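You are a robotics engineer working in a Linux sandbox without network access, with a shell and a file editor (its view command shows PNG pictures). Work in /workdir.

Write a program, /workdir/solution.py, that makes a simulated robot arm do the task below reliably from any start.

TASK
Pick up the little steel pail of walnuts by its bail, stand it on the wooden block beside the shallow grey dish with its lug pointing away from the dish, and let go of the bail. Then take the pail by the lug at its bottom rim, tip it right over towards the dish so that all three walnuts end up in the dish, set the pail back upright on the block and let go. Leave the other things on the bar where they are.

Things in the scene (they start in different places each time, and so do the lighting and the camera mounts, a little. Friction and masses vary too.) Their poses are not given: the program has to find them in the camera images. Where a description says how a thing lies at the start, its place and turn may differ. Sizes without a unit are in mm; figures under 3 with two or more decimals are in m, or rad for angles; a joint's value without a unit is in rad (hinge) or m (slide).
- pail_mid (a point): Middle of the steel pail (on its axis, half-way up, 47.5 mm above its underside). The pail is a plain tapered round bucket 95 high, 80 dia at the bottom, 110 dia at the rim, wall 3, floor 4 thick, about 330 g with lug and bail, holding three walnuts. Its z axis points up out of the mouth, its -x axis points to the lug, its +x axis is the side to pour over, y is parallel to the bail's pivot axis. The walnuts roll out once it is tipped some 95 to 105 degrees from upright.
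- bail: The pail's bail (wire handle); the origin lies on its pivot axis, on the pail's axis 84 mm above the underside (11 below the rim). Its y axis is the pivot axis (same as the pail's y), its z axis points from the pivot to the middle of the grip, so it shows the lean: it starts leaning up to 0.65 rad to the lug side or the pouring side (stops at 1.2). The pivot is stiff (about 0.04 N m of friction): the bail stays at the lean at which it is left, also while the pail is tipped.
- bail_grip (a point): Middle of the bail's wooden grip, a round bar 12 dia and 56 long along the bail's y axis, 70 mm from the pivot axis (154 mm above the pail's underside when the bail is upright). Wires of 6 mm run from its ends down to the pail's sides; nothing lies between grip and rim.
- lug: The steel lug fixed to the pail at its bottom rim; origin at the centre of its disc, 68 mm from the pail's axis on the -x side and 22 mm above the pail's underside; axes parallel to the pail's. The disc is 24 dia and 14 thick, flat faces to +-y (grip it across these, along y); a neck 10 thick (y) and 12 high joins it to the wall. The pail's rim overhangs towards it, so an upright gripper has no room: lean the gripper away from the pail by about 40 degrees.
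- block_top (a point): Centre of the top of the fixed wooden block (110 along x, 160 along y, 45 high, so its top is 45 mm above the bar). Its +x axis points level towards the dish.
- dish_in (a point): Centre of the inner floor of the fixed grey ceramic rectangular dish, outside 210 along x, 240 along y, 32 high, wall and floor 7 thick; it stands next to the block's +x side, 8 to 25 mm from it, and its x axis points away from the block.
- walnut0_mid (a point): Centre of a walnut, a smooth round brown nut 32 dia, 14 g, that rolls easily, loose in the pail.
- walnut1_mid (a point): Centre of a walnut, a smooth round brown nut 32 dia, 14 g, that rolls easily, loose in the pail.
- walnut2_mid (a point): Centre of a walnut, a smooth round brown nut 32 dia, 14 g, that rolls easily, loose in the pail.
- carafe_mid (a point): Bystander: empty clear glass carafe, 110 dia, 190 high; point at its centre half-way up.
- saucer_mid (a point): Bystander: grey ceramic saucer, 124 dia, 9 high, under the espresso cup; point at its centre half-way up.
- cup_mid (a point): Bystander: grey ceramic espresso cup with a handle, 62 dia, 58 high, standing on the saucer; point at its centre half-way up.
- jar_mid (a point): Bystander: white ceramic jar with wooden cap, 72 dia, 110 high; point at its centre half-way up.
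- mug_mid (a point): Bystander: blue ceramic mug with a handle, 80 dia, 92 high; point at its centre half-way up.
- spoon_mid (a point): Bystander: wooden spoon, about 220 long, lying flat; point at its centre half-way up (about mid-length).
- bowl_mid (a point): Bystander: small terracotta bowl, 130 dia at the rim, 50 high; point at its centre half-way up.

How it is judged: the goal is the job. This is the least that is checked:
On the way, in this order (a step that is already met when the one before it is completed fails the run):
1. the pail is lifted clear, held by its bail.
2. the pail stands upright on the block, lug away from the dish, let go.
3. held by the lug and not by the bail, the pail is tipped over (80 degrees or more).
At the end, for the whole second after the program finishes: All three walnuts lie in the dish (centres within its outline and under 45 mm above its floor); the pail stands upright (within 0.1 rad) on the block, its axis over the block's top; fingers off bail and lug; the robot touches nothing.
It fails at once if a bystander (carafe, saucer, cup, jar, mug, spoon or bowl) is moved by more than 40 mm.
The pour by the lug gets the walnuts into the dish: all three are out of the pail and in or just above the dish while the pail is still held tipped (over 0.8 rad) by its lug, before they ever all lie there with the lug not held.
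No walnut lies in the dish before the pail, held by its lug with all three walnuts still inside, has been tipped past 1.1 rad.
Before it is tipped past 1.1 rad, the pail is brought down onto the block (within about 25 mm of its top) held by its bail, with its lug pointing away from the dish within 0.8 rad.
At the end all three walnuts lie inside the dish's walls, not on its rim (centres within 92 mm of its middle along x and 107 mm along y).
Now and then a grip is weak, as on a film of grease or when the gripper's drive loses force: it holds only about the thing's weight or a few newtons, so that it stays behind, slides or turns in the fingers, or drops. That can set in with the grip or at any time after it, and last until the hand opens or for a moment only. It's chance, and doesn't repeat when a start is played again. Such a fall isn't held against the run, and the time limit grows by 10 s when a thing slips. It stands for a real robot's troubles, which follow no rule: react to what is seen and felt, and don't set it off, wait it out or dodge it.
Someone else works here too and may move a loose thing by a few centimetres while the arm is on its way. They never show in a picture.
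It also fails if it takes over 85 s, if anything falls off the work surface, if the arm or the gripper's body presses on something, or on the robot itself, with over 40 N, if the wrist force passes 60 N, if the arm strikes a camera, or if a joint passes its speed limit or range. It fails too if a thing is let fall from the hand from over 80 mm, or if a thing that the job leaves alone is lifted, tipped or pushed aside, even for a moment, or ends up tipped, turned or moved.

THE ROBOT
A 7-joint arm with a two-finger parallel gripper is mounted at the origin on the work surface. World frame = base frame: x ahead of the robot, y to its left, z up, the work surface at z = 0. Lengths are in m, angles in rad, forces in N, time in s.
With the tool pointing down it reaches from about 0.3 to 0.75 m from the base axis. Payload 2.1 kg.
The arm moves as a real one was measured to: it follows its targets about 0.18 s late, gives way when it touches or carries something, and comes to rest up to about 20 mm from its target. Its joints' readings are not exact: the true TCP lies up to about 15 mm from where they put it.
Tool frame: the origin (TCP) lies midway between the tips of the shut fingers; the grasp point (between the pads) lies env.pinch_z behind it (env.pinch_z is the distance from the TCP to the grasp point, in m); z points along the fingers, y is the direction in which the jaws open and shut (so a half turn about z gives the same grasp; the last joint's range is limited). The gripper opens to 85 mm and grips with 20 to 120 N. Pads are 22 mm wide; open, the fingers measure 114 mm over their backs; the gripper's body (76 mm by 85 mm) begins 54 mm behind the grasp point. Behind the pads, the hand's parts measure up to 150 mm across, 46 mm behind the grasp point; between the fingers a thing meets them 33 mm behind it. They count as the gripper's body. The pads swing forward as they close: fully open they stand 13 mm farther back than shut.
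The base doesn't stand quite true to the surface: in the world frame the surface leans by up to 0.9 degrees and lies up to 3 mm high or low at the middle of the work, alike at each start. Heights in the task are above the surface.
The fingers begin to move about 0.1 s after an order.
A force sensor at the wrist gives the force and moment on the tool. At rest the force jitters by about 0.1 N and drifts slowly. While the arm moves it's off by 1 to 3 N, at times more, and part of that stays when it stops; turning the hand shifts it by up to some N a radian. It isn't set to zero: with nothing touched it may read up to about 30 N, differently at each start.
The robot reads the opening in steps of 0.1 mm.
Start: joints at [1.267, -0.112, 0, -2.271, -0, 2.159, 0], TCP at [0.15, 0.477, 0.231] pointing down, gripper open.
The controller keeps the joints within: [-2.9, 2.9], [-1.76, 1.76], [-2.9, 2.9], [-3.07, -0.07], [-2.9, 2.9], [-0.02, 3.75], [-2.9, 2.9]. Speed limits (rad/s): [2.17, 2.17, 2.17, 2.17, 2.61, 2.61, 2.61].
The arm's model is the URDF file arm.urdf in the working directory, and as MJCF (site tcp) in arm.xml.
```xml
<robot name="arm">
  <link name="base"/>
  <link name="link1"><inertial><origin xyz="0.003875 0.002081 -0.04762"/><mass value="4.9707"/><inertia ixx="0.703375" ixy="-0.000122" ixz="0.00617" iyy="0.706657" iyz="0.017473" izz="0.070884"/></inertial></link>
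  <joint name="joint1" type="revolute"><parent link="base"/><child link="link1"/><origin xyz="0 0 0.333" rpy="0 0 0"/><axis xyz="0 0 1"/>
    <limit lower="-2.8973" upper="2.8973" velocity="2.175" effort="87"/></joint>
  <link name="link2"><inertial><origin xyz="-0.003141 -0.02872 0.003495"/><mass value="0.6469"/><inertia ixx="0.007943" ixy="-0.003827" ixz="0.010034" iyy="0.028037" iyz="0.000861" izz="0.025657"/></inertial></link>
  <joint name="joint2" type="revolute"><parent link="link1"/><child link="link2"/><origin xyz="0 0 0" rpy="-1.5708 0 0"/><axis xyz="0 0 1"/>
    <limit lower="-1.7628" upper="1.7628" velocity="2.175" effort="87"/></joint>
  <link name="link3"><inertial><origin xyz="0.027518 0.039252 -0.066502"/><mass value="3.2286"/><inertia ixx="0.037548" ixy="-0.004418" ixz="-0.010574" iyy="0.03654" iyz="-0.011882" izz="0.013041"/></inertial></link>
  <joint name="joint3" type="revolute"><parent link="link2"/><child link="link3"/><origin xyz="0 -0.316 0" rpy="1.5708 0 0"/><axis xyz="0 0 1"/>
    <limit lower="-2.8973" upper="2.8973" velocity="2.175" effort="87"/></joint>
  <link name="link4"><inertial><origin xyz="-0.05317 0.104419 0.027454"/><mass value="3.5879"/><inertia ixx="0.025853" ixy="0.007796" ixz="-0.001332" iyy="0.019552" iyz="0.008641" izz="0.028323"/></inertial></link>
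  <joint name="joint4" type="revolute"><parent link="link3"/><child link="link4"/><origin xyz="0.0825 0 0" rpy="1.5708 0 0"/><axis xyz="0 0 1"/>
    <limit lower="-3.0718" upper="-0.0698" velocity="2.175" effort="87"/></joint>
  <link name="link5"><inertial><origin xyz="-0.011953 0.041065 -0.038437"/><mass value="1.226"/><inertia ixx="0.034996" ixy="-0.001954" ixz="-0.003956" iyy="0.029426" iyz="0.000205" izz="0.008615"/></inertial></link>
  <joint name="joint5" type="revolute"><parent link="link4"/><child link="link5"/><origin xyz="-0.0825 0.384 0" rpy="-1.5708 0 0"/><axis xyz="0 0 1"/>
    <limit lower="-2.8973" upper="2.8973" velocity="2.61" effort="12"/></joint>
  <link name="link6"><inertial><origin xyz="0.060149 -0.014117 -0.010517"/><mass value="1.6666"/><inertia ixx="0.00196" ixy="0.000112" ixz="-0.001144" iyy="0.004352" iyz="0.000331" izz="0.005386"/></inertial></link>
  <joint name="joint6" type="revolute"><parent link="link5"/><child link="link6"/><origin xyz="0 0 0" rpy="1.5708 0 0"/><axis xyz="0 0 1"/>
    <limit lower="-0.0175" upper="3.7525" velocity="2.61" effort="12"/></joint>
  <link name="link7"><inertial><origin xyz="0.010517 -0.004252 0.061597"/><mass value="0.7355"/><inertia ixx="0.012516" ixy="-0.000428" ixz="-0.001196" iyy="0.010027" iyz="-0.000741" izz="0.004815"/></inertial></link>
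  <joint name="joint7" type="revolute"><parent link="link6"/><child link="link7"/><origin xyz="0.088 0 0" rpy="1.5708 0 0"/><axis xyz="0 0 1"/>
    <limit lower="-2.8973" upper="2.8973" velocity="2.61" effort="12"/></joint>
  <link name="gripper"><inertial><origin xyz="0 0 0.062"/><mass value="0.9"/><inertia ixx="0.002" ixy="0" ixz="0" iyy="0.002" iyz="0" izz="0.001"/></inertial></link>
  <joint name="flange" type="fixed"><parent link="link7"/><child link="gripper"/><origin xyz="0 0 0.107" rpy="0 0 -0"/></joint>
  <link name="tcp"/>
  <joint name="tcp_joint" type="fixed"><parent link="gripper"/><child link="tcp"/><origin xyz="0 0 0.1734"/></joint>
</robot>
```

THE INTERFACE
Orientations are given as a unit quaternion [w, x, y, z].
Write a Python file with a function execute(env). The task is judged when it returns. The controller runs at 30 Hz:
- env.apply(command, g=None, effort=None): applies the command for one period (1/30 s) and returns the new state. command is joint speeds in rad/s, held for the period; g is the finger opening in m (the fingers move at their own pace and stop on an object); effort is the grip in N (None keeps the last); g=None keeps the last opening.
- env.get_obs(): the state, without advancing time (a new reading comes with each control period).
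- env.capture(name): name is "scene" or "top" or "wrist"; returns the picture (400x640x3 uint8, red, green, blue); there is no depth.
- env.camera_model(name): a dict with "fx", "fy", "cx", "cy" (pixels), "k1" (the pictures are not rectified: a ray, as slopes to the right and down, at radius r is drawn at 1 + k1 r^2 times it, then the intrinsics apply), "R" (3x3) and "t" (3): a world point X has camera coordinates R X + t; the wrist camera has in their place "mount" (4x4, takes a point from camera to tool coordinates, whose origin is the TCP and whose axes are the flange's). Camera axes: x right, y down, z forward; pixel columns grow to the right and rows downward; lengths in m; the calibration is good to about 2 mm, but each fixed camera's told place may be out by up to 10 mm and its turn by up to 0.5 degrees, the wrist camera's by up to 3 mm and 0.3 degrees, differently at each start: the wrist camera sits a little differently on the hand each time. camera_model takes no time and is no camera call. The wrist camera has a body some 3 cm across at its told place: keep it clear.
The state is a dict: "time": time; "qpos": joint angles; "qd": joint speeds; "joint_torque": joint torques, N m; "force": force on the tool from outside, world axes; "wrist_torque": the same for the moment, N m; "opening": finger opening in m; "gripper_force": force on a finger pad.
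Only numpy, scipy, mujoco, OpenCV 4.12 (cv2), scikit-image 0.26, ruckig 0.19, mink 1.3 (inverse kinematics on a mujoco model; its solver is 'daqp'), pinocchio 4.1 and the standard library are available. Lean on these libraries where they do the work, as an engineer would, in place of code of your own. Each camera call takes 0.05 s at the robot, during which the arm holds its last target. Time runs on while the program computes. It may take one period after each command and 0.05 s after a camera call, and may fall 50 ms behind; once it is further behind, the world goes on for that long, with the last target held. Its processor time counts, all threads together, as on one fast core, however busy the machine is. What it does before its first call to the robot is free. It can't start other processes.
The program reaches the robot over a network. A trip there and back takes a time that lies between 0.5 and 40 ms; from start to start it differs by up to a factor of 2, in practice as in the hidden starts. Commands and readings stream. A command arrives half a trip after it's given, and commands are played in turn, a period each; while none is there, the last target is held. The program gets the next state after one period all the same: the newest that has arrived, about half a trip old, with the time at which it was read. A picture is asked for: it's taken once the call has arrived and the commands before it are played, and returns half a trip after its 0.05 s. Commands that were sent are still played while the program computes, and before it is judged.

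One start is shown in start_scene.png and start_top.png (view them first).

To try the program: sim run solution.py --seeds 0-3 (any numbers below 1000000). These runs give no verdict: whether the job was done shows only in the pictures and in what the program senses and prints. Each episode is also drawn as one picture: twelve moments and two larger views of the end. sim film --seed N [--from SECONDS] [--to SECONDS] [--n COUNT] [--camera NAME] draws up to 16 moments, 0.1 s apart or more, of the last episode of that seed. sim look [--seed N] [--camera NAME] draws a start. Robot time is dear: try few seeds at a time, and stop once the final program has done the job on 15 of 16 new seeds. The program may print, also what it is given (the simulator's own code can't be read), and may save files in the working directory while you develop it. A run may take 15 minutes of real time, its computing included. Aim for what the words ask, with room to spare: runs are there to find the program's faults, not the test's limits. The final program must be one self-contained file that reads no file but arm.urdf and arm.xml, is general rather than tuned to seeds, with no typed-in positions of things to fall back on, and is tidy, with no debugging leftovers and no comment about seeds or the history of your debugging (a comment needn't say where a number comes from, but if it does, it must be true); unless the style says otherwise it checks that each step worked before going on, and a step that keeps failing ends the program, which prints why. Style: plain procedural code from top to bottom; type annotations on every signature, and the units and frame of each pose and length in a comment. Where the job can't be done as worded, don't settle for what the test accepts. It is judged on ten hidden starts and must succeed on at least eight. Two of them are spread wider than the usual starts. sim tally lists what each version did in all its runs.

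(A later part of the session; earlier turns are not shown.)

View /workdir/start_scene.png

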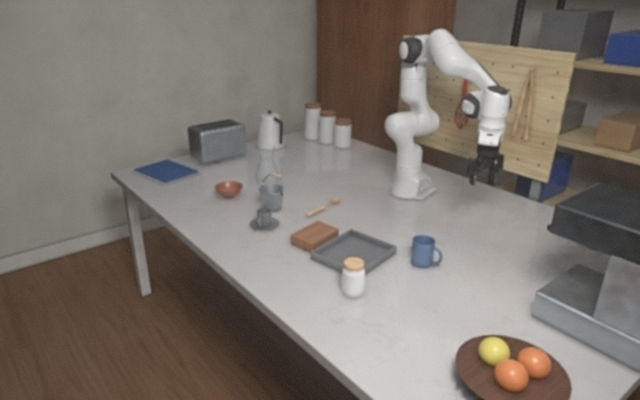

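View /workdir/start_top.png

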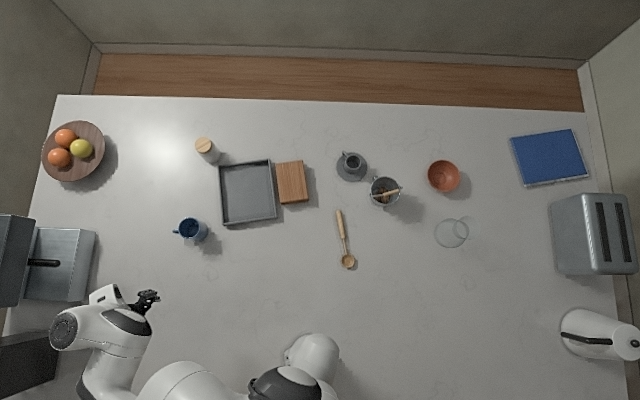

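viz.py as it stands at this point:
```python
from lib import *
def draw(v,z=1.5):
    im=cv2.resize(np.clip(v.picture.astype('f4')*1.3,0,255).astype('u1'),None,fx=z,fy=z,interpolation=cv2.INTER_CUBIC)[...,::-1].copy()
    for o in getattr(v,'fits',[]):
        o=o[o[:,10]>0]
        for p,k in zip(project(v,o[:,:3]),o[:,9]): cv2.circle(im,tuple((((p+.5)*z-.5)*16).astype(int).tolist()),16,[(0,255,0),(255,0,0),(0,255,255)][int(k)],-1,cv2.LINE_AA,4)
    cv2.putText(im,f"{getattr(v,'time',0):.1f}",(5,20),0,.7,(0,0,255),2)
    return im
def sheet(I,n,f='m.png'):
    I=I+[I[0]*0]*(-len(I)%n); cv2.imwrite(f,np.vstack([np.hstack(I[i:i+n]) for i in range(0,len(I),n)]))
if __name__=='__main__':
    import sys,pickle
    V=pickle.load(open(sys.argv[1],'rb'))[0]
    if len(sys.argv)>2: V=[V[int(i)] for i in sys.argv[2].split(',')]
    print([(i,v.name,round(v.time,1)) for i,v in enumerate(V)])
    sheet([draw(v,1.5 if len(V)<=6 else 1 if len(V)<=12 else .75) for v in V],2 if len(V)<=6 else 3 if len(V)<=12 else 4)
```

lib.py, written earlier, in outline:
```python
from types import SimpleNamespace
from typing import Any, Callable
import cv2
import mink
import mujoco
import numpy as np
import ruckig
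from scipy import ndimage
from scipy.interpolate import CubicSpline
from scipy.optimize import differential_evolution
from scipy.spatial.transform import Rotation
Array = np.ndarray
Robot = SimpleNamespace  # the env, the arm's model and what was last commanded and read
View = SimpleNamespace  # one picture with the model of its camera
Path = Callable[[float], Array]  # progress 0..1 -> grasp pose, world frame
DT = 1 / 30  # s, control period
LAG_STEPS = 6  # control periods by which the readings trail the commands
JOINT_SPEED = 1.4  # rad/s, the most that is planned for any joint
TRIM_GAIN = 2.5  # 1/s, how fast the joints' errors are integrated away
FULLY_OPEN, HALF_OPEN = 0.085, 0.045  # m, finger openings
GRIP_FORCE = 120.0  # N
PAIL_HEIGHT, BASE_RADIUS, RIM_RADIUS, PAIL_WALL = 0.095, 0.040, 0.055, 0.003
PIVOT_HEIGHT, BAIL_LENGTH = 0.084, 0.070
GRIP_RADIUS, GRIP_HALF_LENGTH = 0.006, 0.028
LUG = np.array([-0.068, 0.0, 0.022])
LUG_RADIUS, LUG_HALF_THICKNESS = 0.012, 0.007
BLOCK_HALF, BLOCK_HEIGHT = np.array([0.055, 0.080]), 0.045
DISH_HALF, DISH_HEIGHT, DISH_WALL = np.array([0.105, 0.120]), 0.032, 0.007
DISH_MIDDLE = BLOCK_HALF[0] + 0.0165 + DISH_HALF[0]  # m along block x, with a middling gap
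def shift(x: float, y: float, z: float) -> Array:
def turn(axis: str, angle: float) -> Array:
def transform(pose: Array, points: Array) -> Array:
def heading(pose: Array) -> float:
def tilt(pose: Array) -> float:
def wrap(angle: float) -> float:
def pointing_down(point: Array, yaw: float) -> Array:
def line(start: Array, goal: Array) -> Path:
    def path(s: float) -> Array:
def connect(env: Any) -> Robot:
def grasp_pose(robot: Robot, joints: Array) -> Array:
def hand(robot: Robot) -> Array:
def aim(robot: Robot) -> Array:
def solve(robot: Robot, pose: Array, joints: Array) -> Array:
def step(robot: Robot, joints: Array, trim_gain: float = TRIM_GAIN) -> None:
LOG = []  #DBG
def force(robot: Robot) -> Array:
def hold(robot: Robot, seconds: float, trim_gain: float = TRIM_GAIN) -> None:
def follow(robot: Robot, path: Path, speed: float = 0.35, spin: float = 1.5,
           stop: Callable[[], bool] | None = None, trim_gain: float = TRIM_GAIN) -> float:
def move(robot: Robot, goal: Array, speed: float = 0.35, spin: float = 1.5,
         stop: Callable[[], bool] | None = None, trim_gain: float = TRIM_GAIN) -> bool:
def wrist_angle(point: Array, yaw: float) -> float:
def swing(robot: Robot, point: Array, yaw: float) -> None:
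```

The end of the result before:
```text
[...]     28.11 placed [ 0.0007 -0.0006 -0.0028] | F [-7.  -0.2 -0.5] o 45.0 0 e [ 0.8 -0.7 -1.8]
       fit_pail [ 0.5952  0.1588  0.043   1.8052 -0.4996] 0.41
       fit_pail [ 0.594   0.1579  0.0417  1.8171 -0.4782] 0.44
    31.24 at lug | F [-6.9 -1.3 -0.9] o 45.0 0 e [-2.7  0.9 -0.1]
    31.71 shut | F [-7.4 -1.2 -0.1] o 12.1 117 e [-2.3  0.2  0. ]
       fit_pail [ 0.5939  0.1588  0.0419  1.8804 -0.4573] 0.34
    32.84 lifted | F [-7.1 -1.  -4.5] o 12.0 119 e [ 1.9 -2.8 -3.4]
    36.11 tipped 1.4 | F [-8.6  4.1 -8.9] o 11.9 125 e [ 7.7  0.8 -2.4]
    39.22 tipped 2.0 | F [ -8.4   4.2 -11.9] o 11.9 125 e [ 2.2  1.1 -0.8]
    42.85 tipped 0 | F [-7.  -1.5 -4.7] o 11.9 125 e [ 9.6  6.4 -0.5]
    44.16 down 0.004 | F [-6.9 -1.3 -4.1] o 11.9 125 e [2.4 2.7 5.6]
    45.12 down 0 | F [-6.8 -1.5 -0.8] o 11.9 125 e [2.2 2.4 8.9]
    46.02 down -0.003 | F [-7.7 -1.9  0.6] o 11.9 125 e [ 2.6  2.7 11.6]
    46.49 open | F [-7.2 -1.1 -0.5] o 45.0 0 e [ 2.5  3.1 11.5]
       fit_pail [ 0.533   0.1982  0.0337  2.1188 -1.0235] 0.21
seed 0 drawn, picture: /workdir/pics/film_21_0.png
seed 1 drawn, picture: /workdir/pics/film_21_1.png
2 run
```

```bash
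cd /workdir; python viz.py data/r_0.pkl 4,6,7,9,11,12,14,16,19,20,21,25; cp m.png m0.png; python viz.py data/r_1.pkl 3,6,7,9,11,12,14,16,19,20,21,25
```

View /workdir/m0.png

View /workdir/m.png

```text
[(0, 'wrist', 7.2), (1, 'wrist', 12.5), (2, 'wrist', 14.5), (3, 'wrist', 18.5), (4, 'wrist', 27.4), (5, 'wrist', 28.9), (6, 'wrist', 31.0), (7, 'wrist', 35.4), (8, 'wrist', 38.5), (9, 'scene', 38.6), (10, 'top', 38.7), (11, 'wrist', 47.5)]
[(0, 'wrist', 6.7), (1, 'wrist', 12.0), (2, 'wrist', 13.9), (3, 'wrist', 18.4), (4, 'wrist', 28.1), (5, 'wrist', 29.6), (6, 'wrist', 31.8), (7, 'wrist', 36.2), (8, 'wrist', 39.3), (9, 'scene', 39.4), (10, 'top', 39.4), (11, 'wrist', 48.2)]
```

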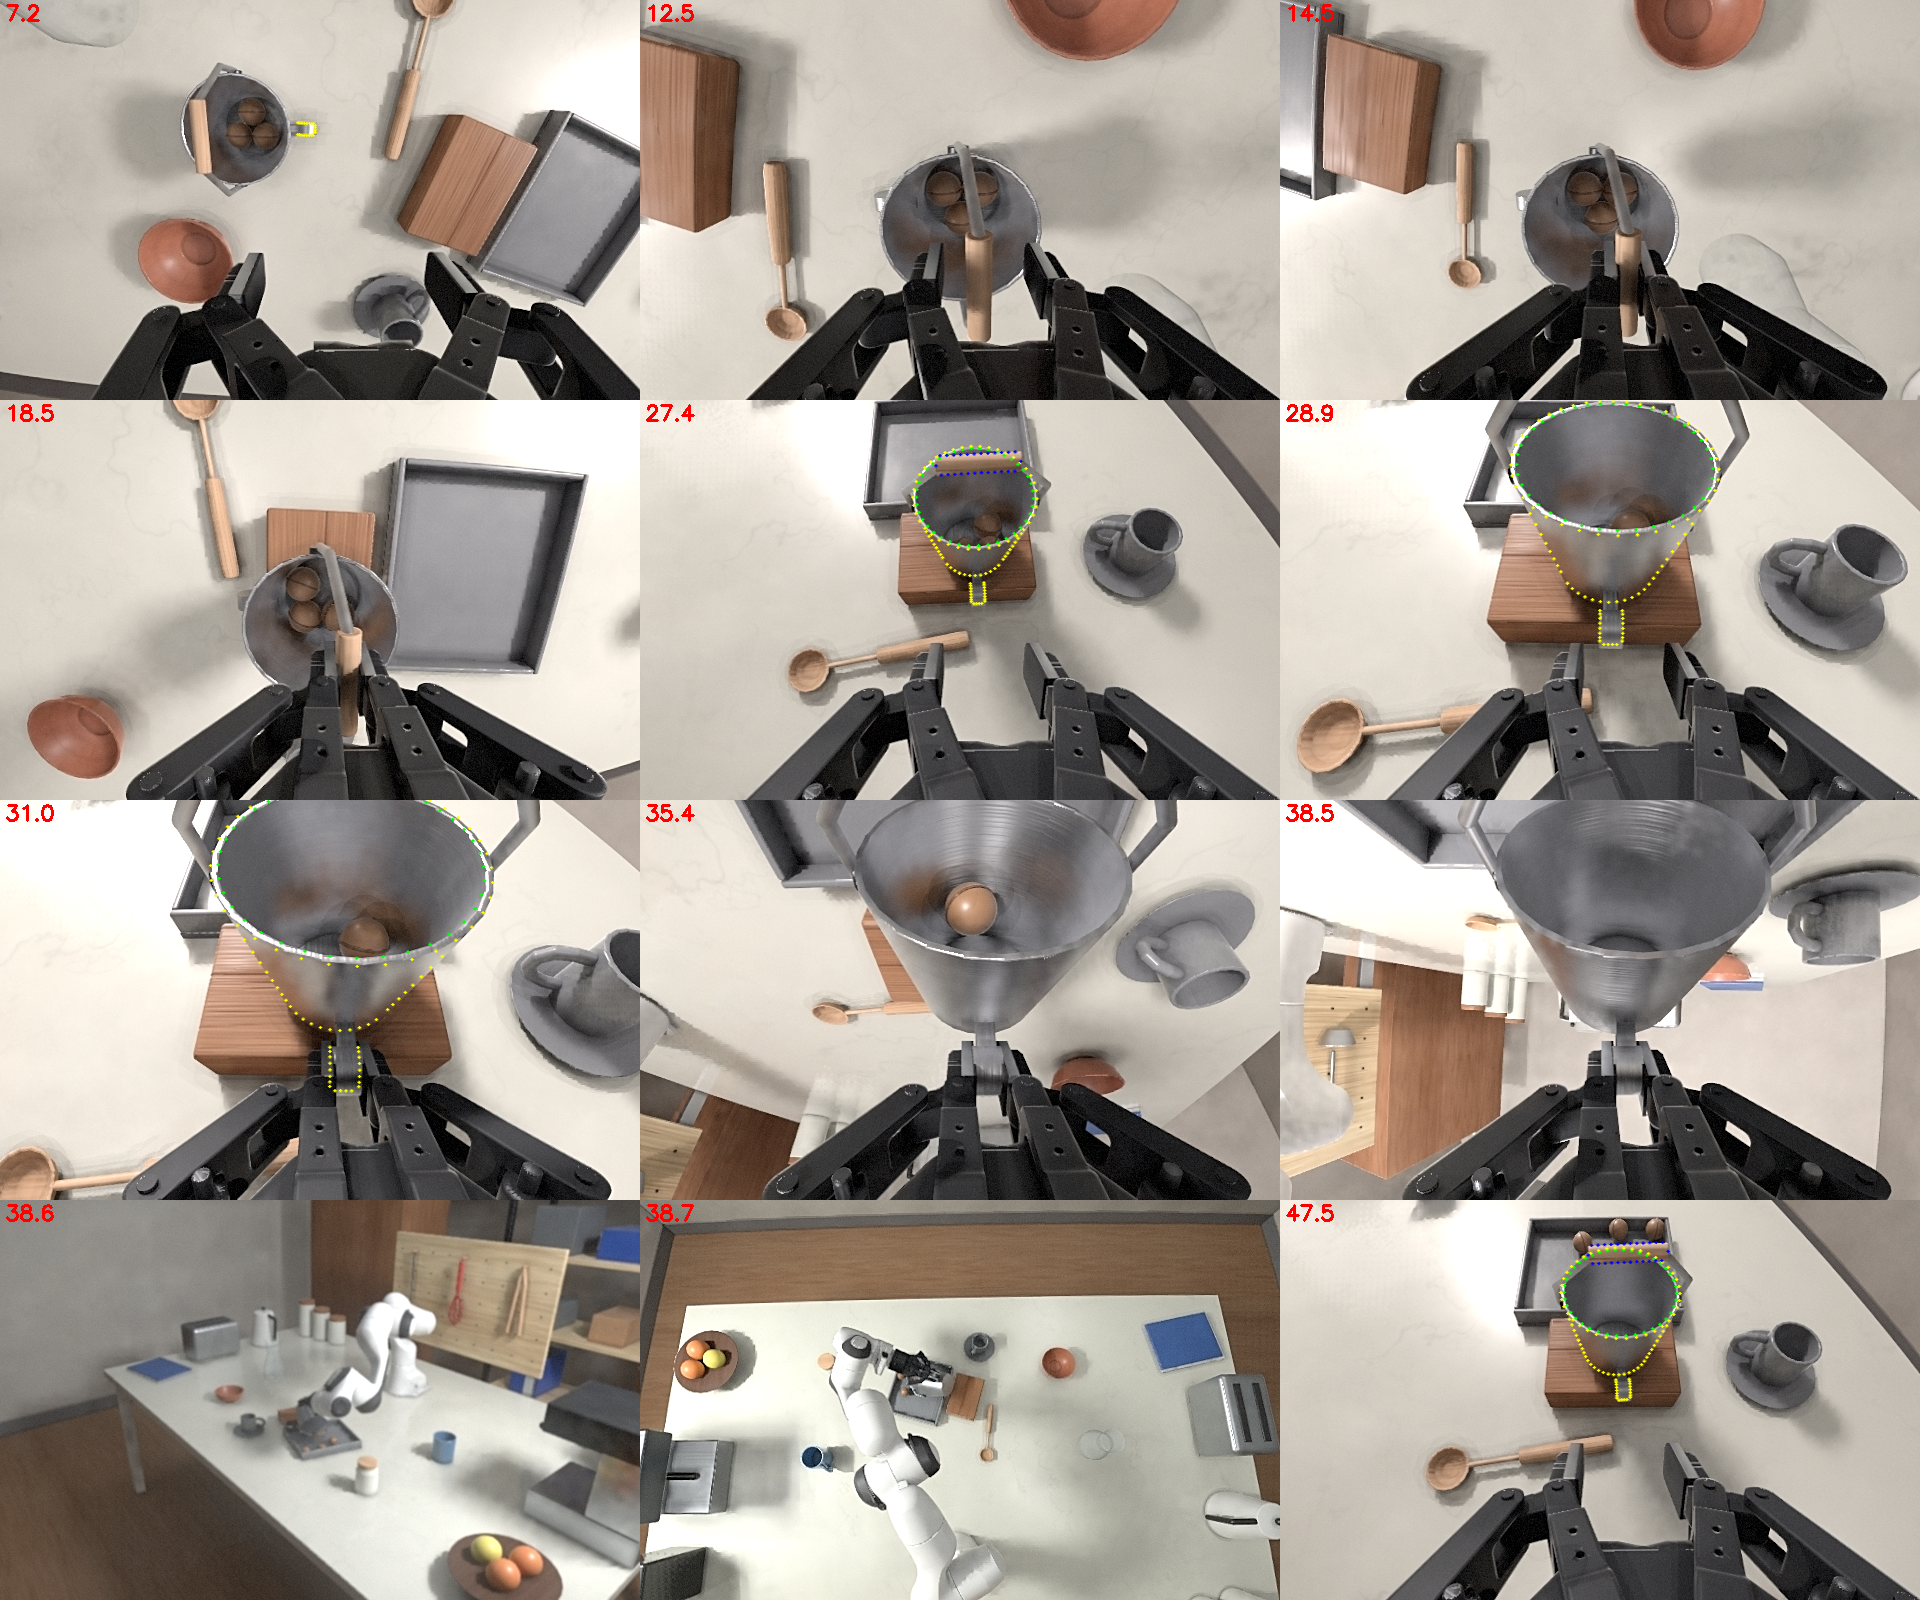

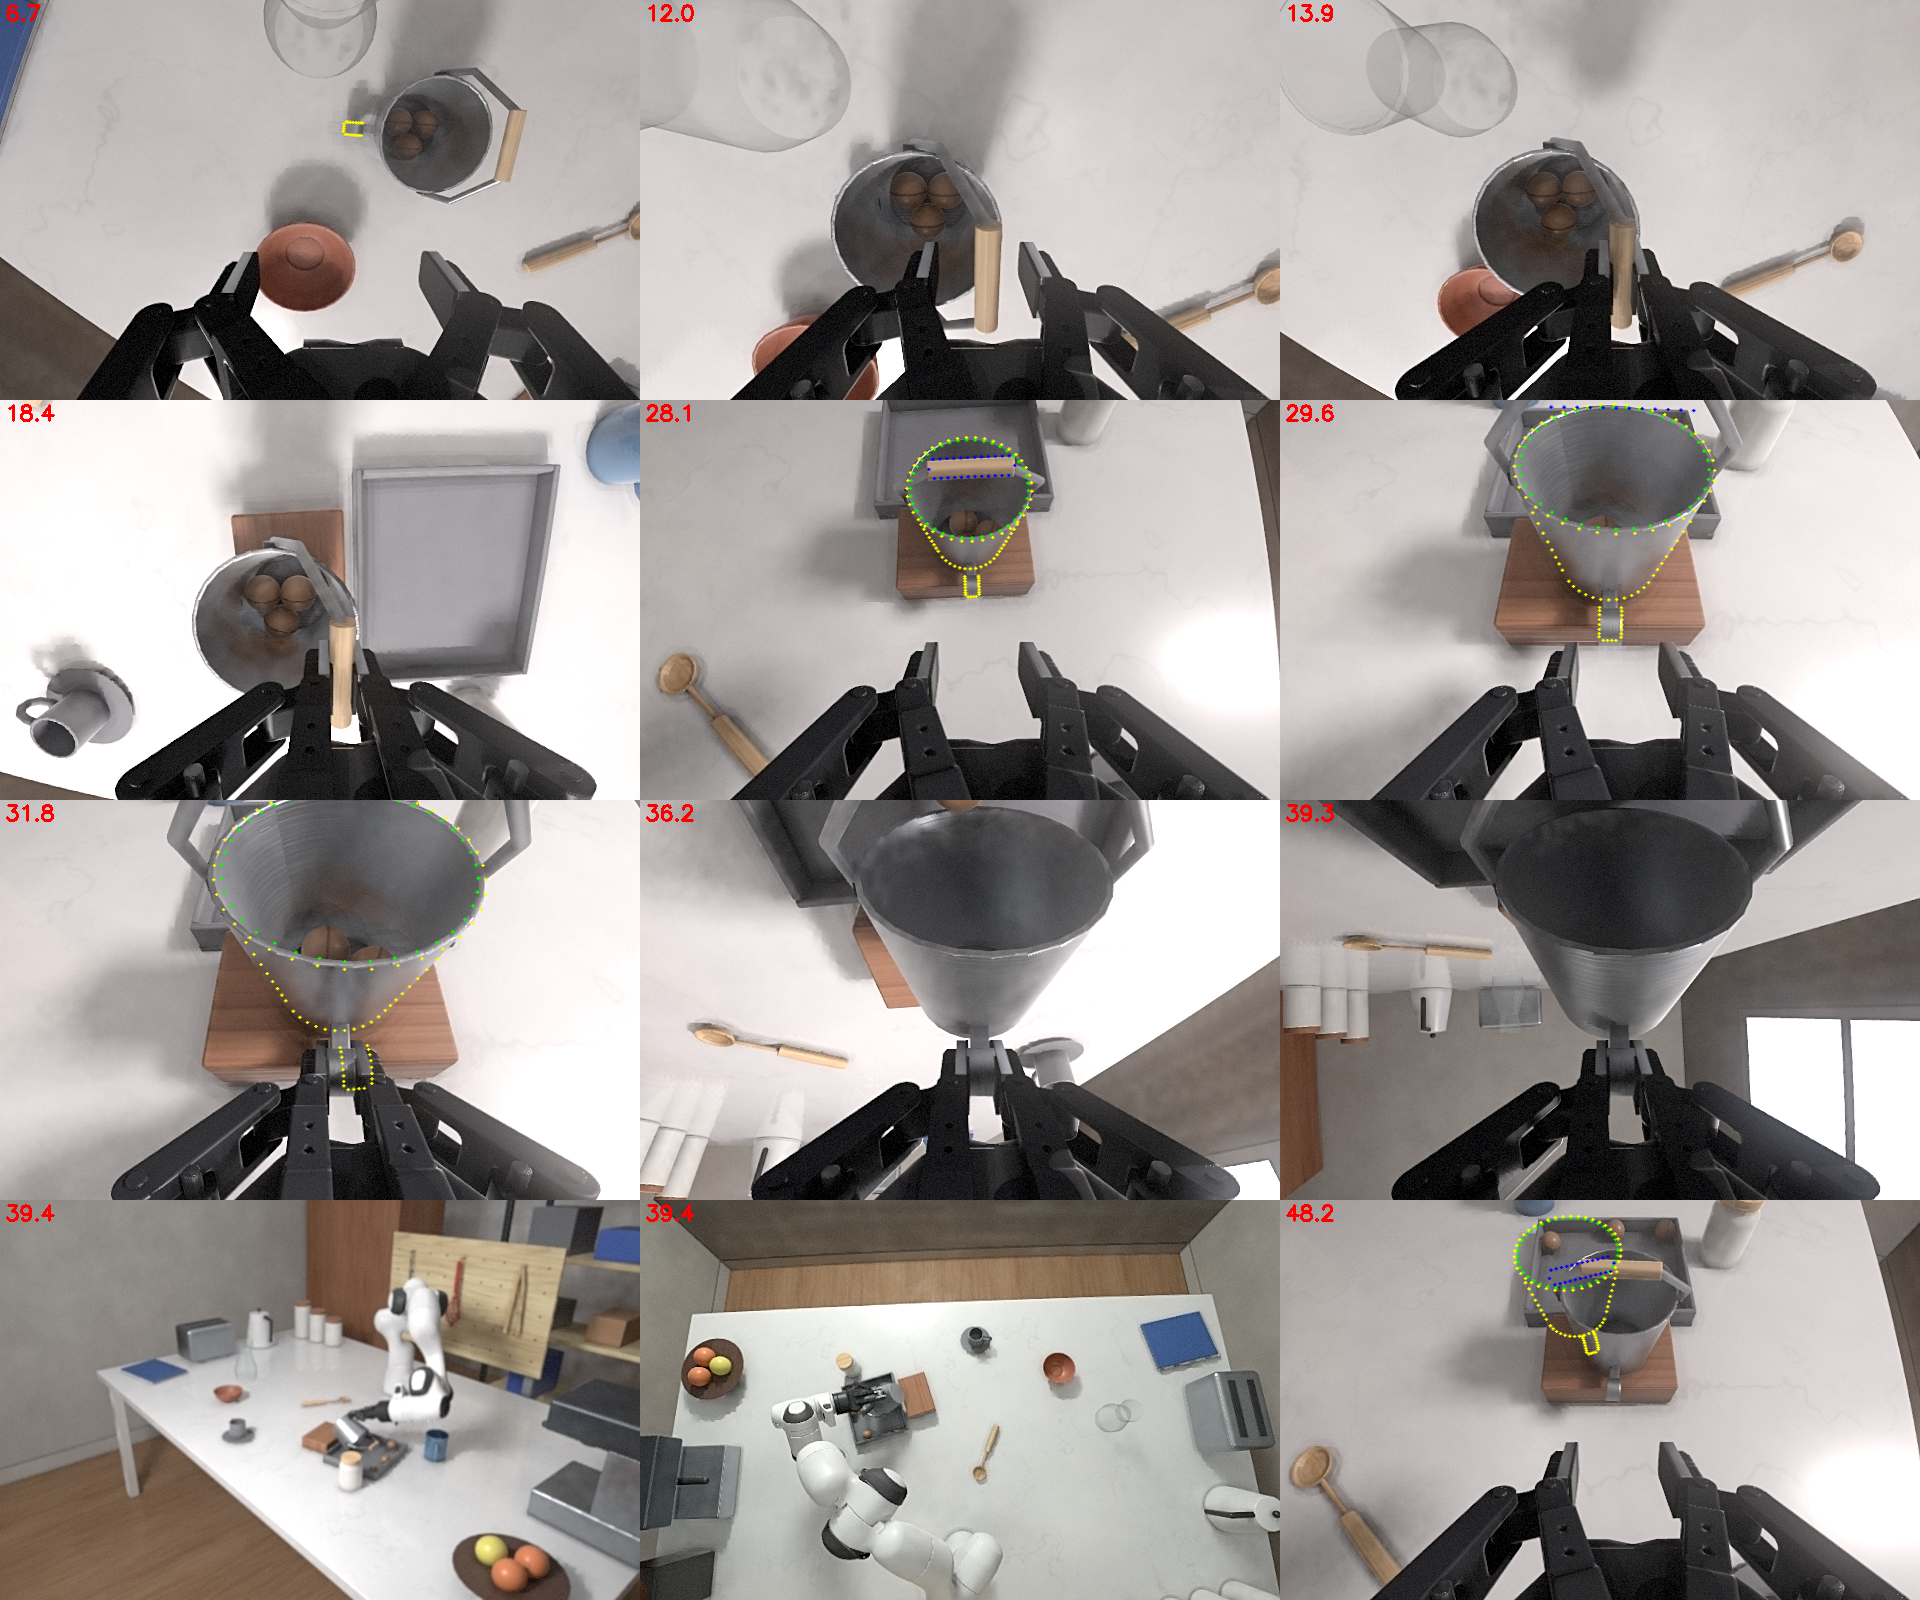

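```bash
cd /workdir; cat > t3.py <<'E'
from lib import *
import pickle
from scipy.optimize import nnls
from scipy.signal import savgol_filter as sg
np.set_printoptions(precision=2,suppress=True,linewidth=200)
m=mujoco.MjModel.from_xml_path('arm.xml'); d=mujoco.MjData(m)
Ls=[pickle.load(open(f'data/r_{s}.pkl','rb'))[1] for s in (0,1)]+[pickle.load(open(f'data/w_{s}.pkl','rb'))[3] for s in (3,6)]
for L in Ls:
    q=np.array([l[0]['qpos'] for l in L]); T=np.array([l[2] for l in L]); v=np.array([l[0]['qd'] for l in L]); a=sg(v,5,2,deriv=1,delta=DT,axis=0)
    out=[]
    for j in range(7):
        k=abs(v[:,j])>.02
        A=np.c_[v[:,j],a[:,j],np.sign(v[:,j]),np.ones(len(q))][k]; x=np.linalg.lstsq(A,(T-q)[k,j],rcond=None)[0]; out.append([*(x*1e3),1e3*np.std(A@x-(T-q)[k,j])])
    print(np.array(out).T)
class Env:
    pinch_z=.0187
    def get_obs(s): return Ls[0][0][0]
r=connect(Env()); L=Ls[0]
for k in range(6,len(L),4):
    o=L[k][0]
    if 13<o['time']<16 or 32<o['time']<42.3:
        h=grasp_pose(r,o['qpos']); w=grasp_pose(r,L[k-6][1]); t=grasp_pose(r,L[k-6][2])
        print(round(o['time'],2),(w[:3,3]*1e3).round(),((h-w)[:3,3]*1e3).round(1),((h-t)[:3,3]*1e3).round(1),Rotation.from_matrix(h[:3,:3]@w[:3,:3].T).as_rotvec(),o['force'].round(1))
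E
python t3.py
```

```text
[[170.49 236.11 117.64 269.82 177.35 198.87 191.52]
 [ 19.68  29.51  18.34  28.77  14.86  16.04  16.24]
 [ 11.69  16.12  13.18  17.58  18.24  22.42  24.11]
 [ -3.43  -7.14   3.18   5.84   0.77 -10.82  -2.31]
 [  8.92  15.54   7.3   15.07   5.33   9.29  11.51]]
[[171.76 231.37 205.68 253.19 177.39 190.19 195.34]
 [ 20.24  28.53  15.64  26.9   14.27  16.95  16.08]
 [ 11.93  19.47   7.76  22.2   17.74  21.73  20.04]
 [ -3.39  -7.75   1.65   3.07  -0.91 -10.53   0.38]
 [  9.07  17.96   7.87  14.12   6.92  11.92   9.68]]
[[156.68 221.75 195.57 245.06 167.76 220.1  196.41]
 [ 19.73  27.22  18.69  23.01  21.15  16.43  16.13]
 [  8.05  22.57   4.06  22.55  19.85  19.17  24.98]
 [-11.95  -5.45   6.86   4.42   2.8  -14.51   2.83]
 [  6.35   6.33   3.83  11.7    2.27   7.8    8.06]]
[[155.55 207.73 182.83 236.05 109.18 210.6  194.96]
 [ 19.76  27.34  17.89  22.31  18.63  16.95  16.07]
 [  7.94  23.57   3.9   22.2   20.05  19.31  24.6 ]
 [-11.45  -5.14   5.6    3.22   1.87 -13.82   2.1 ]
 [  6.19   5.52   4.27  11.52   1.72   7.82   8.25]]
13.1 [ 506. -338.  154.] [ 3.2 -2.  -0.2] [ 4.7  0.9 -4.8] [-0.01 -0.01  0.  ] [-7.4 -4.8 -8.1]
13.23 [ 506. -338.  154.] [ 3.2 -2.  -0.2] [ 4.7  1.  -4.8] [-0.01 -0.01  0.  ] [-7.4 -4.8 -7.9]
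13.37 [ 506. -338.  155.] [ 3.2 -2.  -0.6] [ 5.5  0.4 -5.3] [-0.01 -0.01  0.  ] [-7.5 -4.7 -9. ]
13.5 [ 506. -338.  160.] [ 2.9 -1.9 -5.3] [  6.3  -0.1 -10. ] [-0.01 -0.01  0.  ] [ -7.6  -4.8 -11.4]
13.63 [ 506. -338.  174.] [  0.4  -0.8 -11.1] [  5.    0.4 -16.2] [-0. -0.  0.] [ -8.   -4.8 -12.3]
13.77 [ 506. -338.  193.] [ -2.8   1.1 -11.2] [  3.2   1.7 -18.4] [0.   0.   0.01] [-8.4 -5.  -9.9]
13.9 [ 506. -338.  212.] [-4.6  2.2 -3.9] [  2.5   2.3 -15.9] [0.   0.   0.01] [-8.6 -5.7 -9.8]
14.03 [ 506. -338.  227.] [-5.4  2.8  5.8] [  1.8   2.9 -11.7] [-0.   -0.    0.01] [-8.5 -4.5 -8.7]
14.17 [ 506. -338.  233.] [-5.3  2.8 12. ] [ 0.9  3.5 -8.8] [-0.   -0.01  0.01] [-7.9 -4.3 -8.6]
14.3 [ 506. -338.  234.] [-5.   2.7 12.4] [-0.5  4.3 -7.8] [-0.   -0.01  0.01] [ -7.7  -4.6 -10.1]
14.57 [ 506. -338.  234.] [-5.7  3.4  4.8] [ -3.    5.9 -11.9] [0.   0.   0.01] [ -7.6  -5.2 -10.2]
14.7 [ 506. -338.  234.] [-5.4  3.2  1.9] [ -4.5   6.7 -10.6] [0.01 0.01 0.01] [ -7.6  -5.  -10.5]
14.83 [ 506. -337.  234.] [-4.4  3.   1. ] [-5.3  7.6 -9.3] [0.01 0.01 0.01] [ -8.6  -5.6 -10.7]
14.97 [ 509. -324.  234.] [-1.8 -1.2  1.1] [-4.7  4.4 -8.5] [0.01 0.01 0.01] [-9.2 -6.8 -9.7]
15.1 [ 516. -293.  234.] [ 5.  -6.8  0.2] [-0.  -0.9 -9.1] [0.01 0.01 0.  ] [-8.4 -6.4 -9. ]
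15.23 [ 526. -249.  233.] [12.5 -5.  -2.4] [  6.   -1.4 -11.3] [0.01 0.01 0.01] [ -6.2  -6.6 -11.4]
15.37 [ 536. -204.  233.] [15.7  5.7 -3.6] [ 10.4   3.7 -12.3] [0.01 0.01 0.01] [ -5.5  -7.8 -10.7]
15.5 [ 546. -158.  232.] [11.8 15.7 -2.8] [ 10.9   8.5 -11.6] [0.01 0.01 0.02] [-6.  -7.3 -9.2]
15.63 [ 557. -113.  232.] [ 3.7 19.  -0.8] [  8.2  10.1 -10.4] [0.   0.   0.02] [ -5.9  -7.7 -10. ]
15.77 [566. -70. 232.] [-4.1 15.9  1.1] [ 4.2  8.8 -9.3] [-0.    0.    0.02] [ -5.7  -7.2 -10. ]
15.9 [573. -42. 231.] [-8.1 12.6  1.9] [ 0.9  8.5 -9. ] [-0.   -0.    0.02] [ -5.3  -6.8 -10.5]
32.11 [ 553. -111.   80.] [ 3.3 -2.2 -1. ] [  4.2  -4.5 -14.4] [-0.01 -0.01 -0.  ] [  0.1  -9.2 -16.3]
32.31 [ 553. -111.   80.] [0.9 0.2 0.5] [  3.6  -3.7 -14.1] [-0.   -0.01  0.  ] [  0.6  -9.6 -16.7]
32.44 [ 553. -111.   80.] [0.2 0.8 0.6] [  3.9  -3.8 -14.2] [-0.   -0.01  0.  ] [ -0.2  -9.5 -16.3]
32.58 [ 553. -110.   82.] [-0.3  1.5  0.5] [  4.   -3.1 -14.1] [ 0.01 -0.   -0.  ] [ -0.2  -9.6 -16.4]
32.71 [ 554. -108.   88.] [-0.6 -0.2 -1.8] [  4.1  -4.7 -15.8] [0.01 0.   0.  ] [ -0.  -10.5 -16.6]
32.84 [ 555. -105.   97.] [ 0.6 -1.  -2.9] [  5.8  -5.1 -16.6] [0.01 0.01 0.  ] [ -0.1 -11.6 -16. ]
32.98 [ 556. -100.  107.] [2.8 1.8 0.3] [  8.   -2.4 -14.4] [0.   0.01 0.  ] [  0.  -11.1 -14.7]
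33.11 [558. -95. 116.] [3.4 6.  5. ] [  8.8   1.2 -11.6] [-0.01  0.01  0.  ] [  0.7 -10.2 -13.5]
33.24 [560. -88. 125.] [1.5 8.2 8. ] [ 7.5  3.3 -9.8] [-0.02  0.    0.  ] [  0.9 -10.7 -13.5]
33.38 [563. -81. 133.] [-1.6  7.5  8.3] [ 5.   3.7 -9.1] [-0.02  0.   -0.  ] [ -1.5 -12.  -11.4]
33.51 [565. -74. 140.] [-4.6  5.1  6.5] [ 2.1  3.3 -9.5] [-0.02 -0.   -0.  ] [ -1.3 -11.8 -11. ]
33.64 [568. -65. 147.] [-6.6  3.3  2.7] [ -1.    3.3 -11.5] [-0.02 -0.01 -0.  ] [ -0.1 -12.4 -10.6]
33.77 [571. -56. 153.] [-8.3  3.4  1.2] [ -4.7   4.7 -11.9] [-0.02 -0.02 -0.  ] [  0.1 -12.9 -10.4]
33.91 [574. -47. 158.] [-9.9  3.6  4.4] [-9.1  5.9 -8.7] [-0.02 -0.02 -0.  ] [ -0.5 -12.7  -8.3]
34.04 [577. -37. 162.] [-9.2  2.6  8.3] [-11.6   6.1  -5.8] [-0.02 -0.02 -0.  ] [ -0.3 -12.5  -6.5]
34.17 [580. -27. 165.] [-6.8  1.3  9.6] [-12.9   5.6  -4.6] [-0.02 -0.01 -0.01] [ -1.5 -13.1  -7.4]
34.31 [583. -16. 168.] [-3.9  0.5  7.9] [-13.3   4.9  -5. ] [-0.02 -0.01 -0.01] [ -1.2 -11.8  -7.3]
34.44 [587.  -6. 169.] [-1.3  1.   4.2] [-13.2   4.4  -6.4] [-0.02 -0.01 -0.01] [ -0.9 -11.5  -6.3]
34.58 [589.   3. 169.] [ 1.2  3.3 -0.5] [-11.9   5.5  -9. ] [-0.02 -0.01 -0.01] [ -1.  -11.1  -5.8]
34.71 [591.   7. 169.] [ 3.8  6.  -5.2] [ -9.7   7.2 -12.3] [-0.02 -0.   -0.  ] [ -0.4 -10.3  -5.5]
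34.84 [591.   8. 169.] [ 6.   5.5 -7.5] [ -6.7   7.2 -14.1] [-0.02  0.   -0.  ] [ -0.4 -10.   -5.8]
34.98 [591.   8. 169.] [ 7.4  1.8 -5.9] [ -4.2   5.2 -14. ] [-0.03 -0.   -0.01] [ -0.7 -11.4  -5.2]
35.11 [591.   8. 169.] [ 8.2 -0.8 -4.5] [ -1.5   4.6 -15. ] [-0.03 -0.01 -0.02] [  0.  -10.9  -5.5]
35.24 [591.   8. 169.] [ 8.7 -1.8 -2.6] [  1.4   4.4 -15.1] [-0.03 -0.01 -0.02] [ -0.5 -11.2  -4.7]
35.38 [591.   8. 169.] [ 9.5 -2.   0.4] [  4.9   4.  -13.5] [-0.02 -0.01 -0.02] [ -0.  -10.6  -4.9]
35.71 [591.   8. 169.] [ 6.3 -2.7  4.1] [  4.6   2.8 -10.7] [-0.02 -0.01 -0.01] [ -0.6 -10.9  -5. ]
35.84 [591.   8. 169.] [ 4.7 -2.4  3.4] [  5.7   2.3 -10.9] [-0.02 -0.01 -0.01] [ -0.5 -10.6  -5. ]
35.98 [591.   9. 169.] [ 2.7 -1.4  1.9] [  5.8   2.5 -11.1] [-0.01 -0.   -0.01] [ -0.  -11.5  -4.9]
36.11 [592.  12. 169.] [-1.9 -0.6  1.8] [  2.8   2.5 -10.1] [ 0.01 -0.   -0.  ] [ -0.4 -11.3  -4.6]
36.24 [594.  17. 169.] [-8.7 -2.3  3.2] [-3.2  0.2 -8.2] [0.03 0.01 0.01] [ -1.2 -11.5  -4.9]
36.38 [595.  22. 168.] [-12.1  -2.8   4.7] [-7.3 -0.7 -6.2] [0.03 0.02 0.02] [ -0.6 -11.2  -4. ]
36.51 [597.  27. 168.] [-11.1  -1.    4.6] [-9.  -0.2 -5.6] [0.02 0.02 0.02] [  0.9 -10.9  -3.7]
36.64 [599.  32. 167.] [-8.1  1.4  2.4] [-9.6  0.6 -6.3] [0.01 0.02 0.02] [  0.4 -10.5  -4.1]
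36.77 [600.  36. 165.] [-5.   3.1 -0.6] [-9.5  1.  -7.7] [0.   0.01 0.01] [-0.  -8.6 -2.6]
36.91 [602.  41. 164.] [-2.6  3.7 -3.1] [-9.   1.1 -9.1] [-0.01  0.01  0.01] [ 1.  -9.2 -3.7]
37.04 [603.  46. 162.] [-1.3  3.2 -4. ] [ -8.4   0.6 -10. ] [-0.01  0.    0.  ] [  0.8 -10.   -2.9]
37.17 [605.  50. 161.] [-1.4  2.  -3.9] [-7.3  0.2 -9.6] [-0.01  0.   -0.  ] [ 0.2 -9.2 -2.3]
37.31 [606.  55. 160.] [-1.9  1.4 -3.6] [ -6.8  -0.2 -10.1] [-0.02 -0.   -0.01] [ 0.8 -9.  -2.3]
37.44 [607.  59. 160.] [-2.4  1.6 -2.5] [ -6.7  -0.3 -10.1] [-0.02 -0.01 -0.01] [ 0.4 -8.4 -2.5]
37.58 [609.  63. 161.] [-3.2  2.3 -2.1] [ -6.6  -0.1 -10.7] [-0.02 -0.02 -0.01] [ 0.5 -8.  -2. ]
37.71 [610.  67. 162.] [-3.5  3.2 -2.8] [ -6.1   0.7 -11.8] [-0.02 -0.02 -0.01] [ 0.7 -7.3 -1.6]
37.84 [610.  68. 162.] [-2.8  3.4 -4.5] [ -5.    1.4 -13.4] [-0.02 -0.01 -0.01] [ 0.4 -7.  -1.5]
37.98 [610.  68. 162.] [-1.1  2.6 -5.3] [ -3.8   1.7 -14.4] [-0.02 -0.01 -0.01] [ 0.9 -7.4 -1.9]
38.11 [610.  68. 162.] [ 0.7  1.6 -3.5] [ -3.    1.9 -14. ] [-0.01 -0.   -0.  ] [ 0.6 -7.5 -1.3]
38.24 [610.  68. 162.] [ 2.1  1.5 -1.8] [ -2.2   2.7 -14.1] [-0.01 -0.   -0.  ] [ 0.9 -7.8 -1.2]
38.38 [610.  68. 162.] [ 2.3  1.6 -1.4] [ -1.8   3.5 -15. ] [-0.01  0.   -0.  ] [ 0.9 -7.6 -1.9]
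38.71 [610.  68. 162.] [ 2.7  1.5 -0.3] [ -0.9   3.9 -14.5] [-0.01 -0.   -0.  ] [ 1.  -7.1 -1.7]
38.84 [610.  68. 162.] [2.9 1.4 0.3] [ -0.1   4.4 -14.4] [-0.01 -0.   -0.  ] [ 0.7 -7.3 -1.8]
38.98 [610.  68. 162.] [3.1 0.9 1.4] [  1.    4.6 -13.5] [-0.01 -0.   -0.  ] [ 0.8 -6.7 -1.9]
39.11 [609.  65. 161.] [6.8 0.3 1.8] [  5.4   4.7 -12.8] [-0.02  0.    0.01] [ 0.6 -6.5 -2.5]
39.24 [607.  58. 160.] [13.   0.4 -1.3] [ 13.    5.5 -15.2] [-0.02  0.02  0.02] [-0.1 -6.3 -3.4]
39.38 [603.  47. 162.] [17. -1. -3.] [ 21.1   4.3 -15.6] [-0.01  0.02  0.03] [ 1.1 -8.3 -3.1]
39.51 [599.  35. 166.] [16.4 -3.5  0.5] [ 28.8   1.4 -11.5] [0.   0.01 0.01] [-0.3 -9.9 -4. ]
39.64 [595.  22. 168.] [13.9 -3.1  7.1] [26.4 -2.4 -6.8] [ 0.02 -0.02 -0.  ] [ 1.2 -9.5 -3.6]
39.77 [591.   9. 169.] [10.4 -0.1  9. ] [21.4 -3.7 -3.6] [ 0.03 -0.05 -0.02] [ -1.4 -11.6  -4.4]
39.91 [587.  -5. 169.] [7.2 3.3 6.9] [16.7 -3.  -6.1] [ 0.02 -0.05 -0.03] [ -0.1 -11.3  -4.8]
40.04 [583. -18. 167.] [4.4 3.7 4.9] [13.2 -2.7 -9. ] [ 0.02 -0.05 -0.03] [ -2.1 -10.4  -7.2]
40.17 [578. -32. 164.] [1.5 1.2 4.1] [ 10.6  -3.2 -10.5] [ 0.02 -0.04 -0.02] [ -0.6 -11.1  -7.3]
40.31 [574. -44. 159.] [-2.  -2.4  3.6] [  8.2  -3.8 -10.4] [ 0.02 -0.03 -0.02] [ -0.7 -10.9  -9.4]
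40.44 [570. -57. 153.] [-5.4 -5.5  2.7] [  5.6  -4.  -10.3] [ 0.02 -0.02 -0.01] [ -0.8 -12.4 -10. ]
40.58 [567. -68. 145.] [-7.9 -6.8  1.8] [  2.7  -3.6 -10.2] [ 0.02 -0.02 -0.01] [ -0.4 -12.3 -11.1]
40.71 [563. -78. 136.] [-10.8  -6.3   3.7] [-1.7 -2.4 -7.1] [ 0.01 -0.02 -0.01] [ -0.7 -13.2 -11.1]
40.84 [560. -88. 125.] [-9.7 -6.5  6. ] [-3.2 -2.9 -3.9] [ 0.   -0.03 -0.01] [ -0.5 -11.9 -11.1]
40.98 [558. -96. 114.] [-11.2  -5.5   3.6] [-8.7 -2.5 -4.9] [-0.01 -0.03 -0.01] [ -0.4 -12.9 -13.8]
41.11 [ 556. -103.  102.] [-12.4  -2.6   0.6] [-14.2  -0.7  -6. ] [-0.01 -0.02 -0.01] [ -1.5 -10.9 -14.2]
41.24 [ 554. -108.   90.] [-9.4 -1.9 -0.8] [-16.   -0.7  -6.6] [-0.01 -0.02 -0.01] [ -0.2 -10.8 -15.4]
41.38 [ 553. -110.   83.] [-4.3 -4.3 -3.8] [-15.7  -3.   -9.5] [-0.   -0.02 -0.01] [ -0.8 -10.4 -16.3]
41.51 [ 553. -111.   80.] [ 0.9 -6.1 -7.4] [-13.7  -4.7 -13. ] [ 0.01 -0.02 -0.01] [ -0.2 -10.  -17.1]
41.64 [ 553. -111.   80.] [ 5.7 -4.1 -7.4] [-10.3  -3.8 -13.7] [ 0.02 -0.02  0.  ] [  0.1  -9.6 -16.3]
41.77 [ 553. -111.   80.] [ 9.1 -1.1 -4.7] [ -6.7  -2.9 -13.2] [ 0.02 -0.03  0.01] [  0.1  -9.1 -15.9]
41.91 [ 553. -111.   80.] [10.2  0.2 -3.8] [ -3.9  -3.1 -14.7] [ 0.02 -0.03  0.01] [  0.2  -9.3 -16.1]
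42.04 [ 553. -111.   80.] [10.8  0.6 -2.6] [ -0.4  -3.3 -15.1] [ 0.02 -0.03  0.01] [  0.5  -9.3 -16.3]
```

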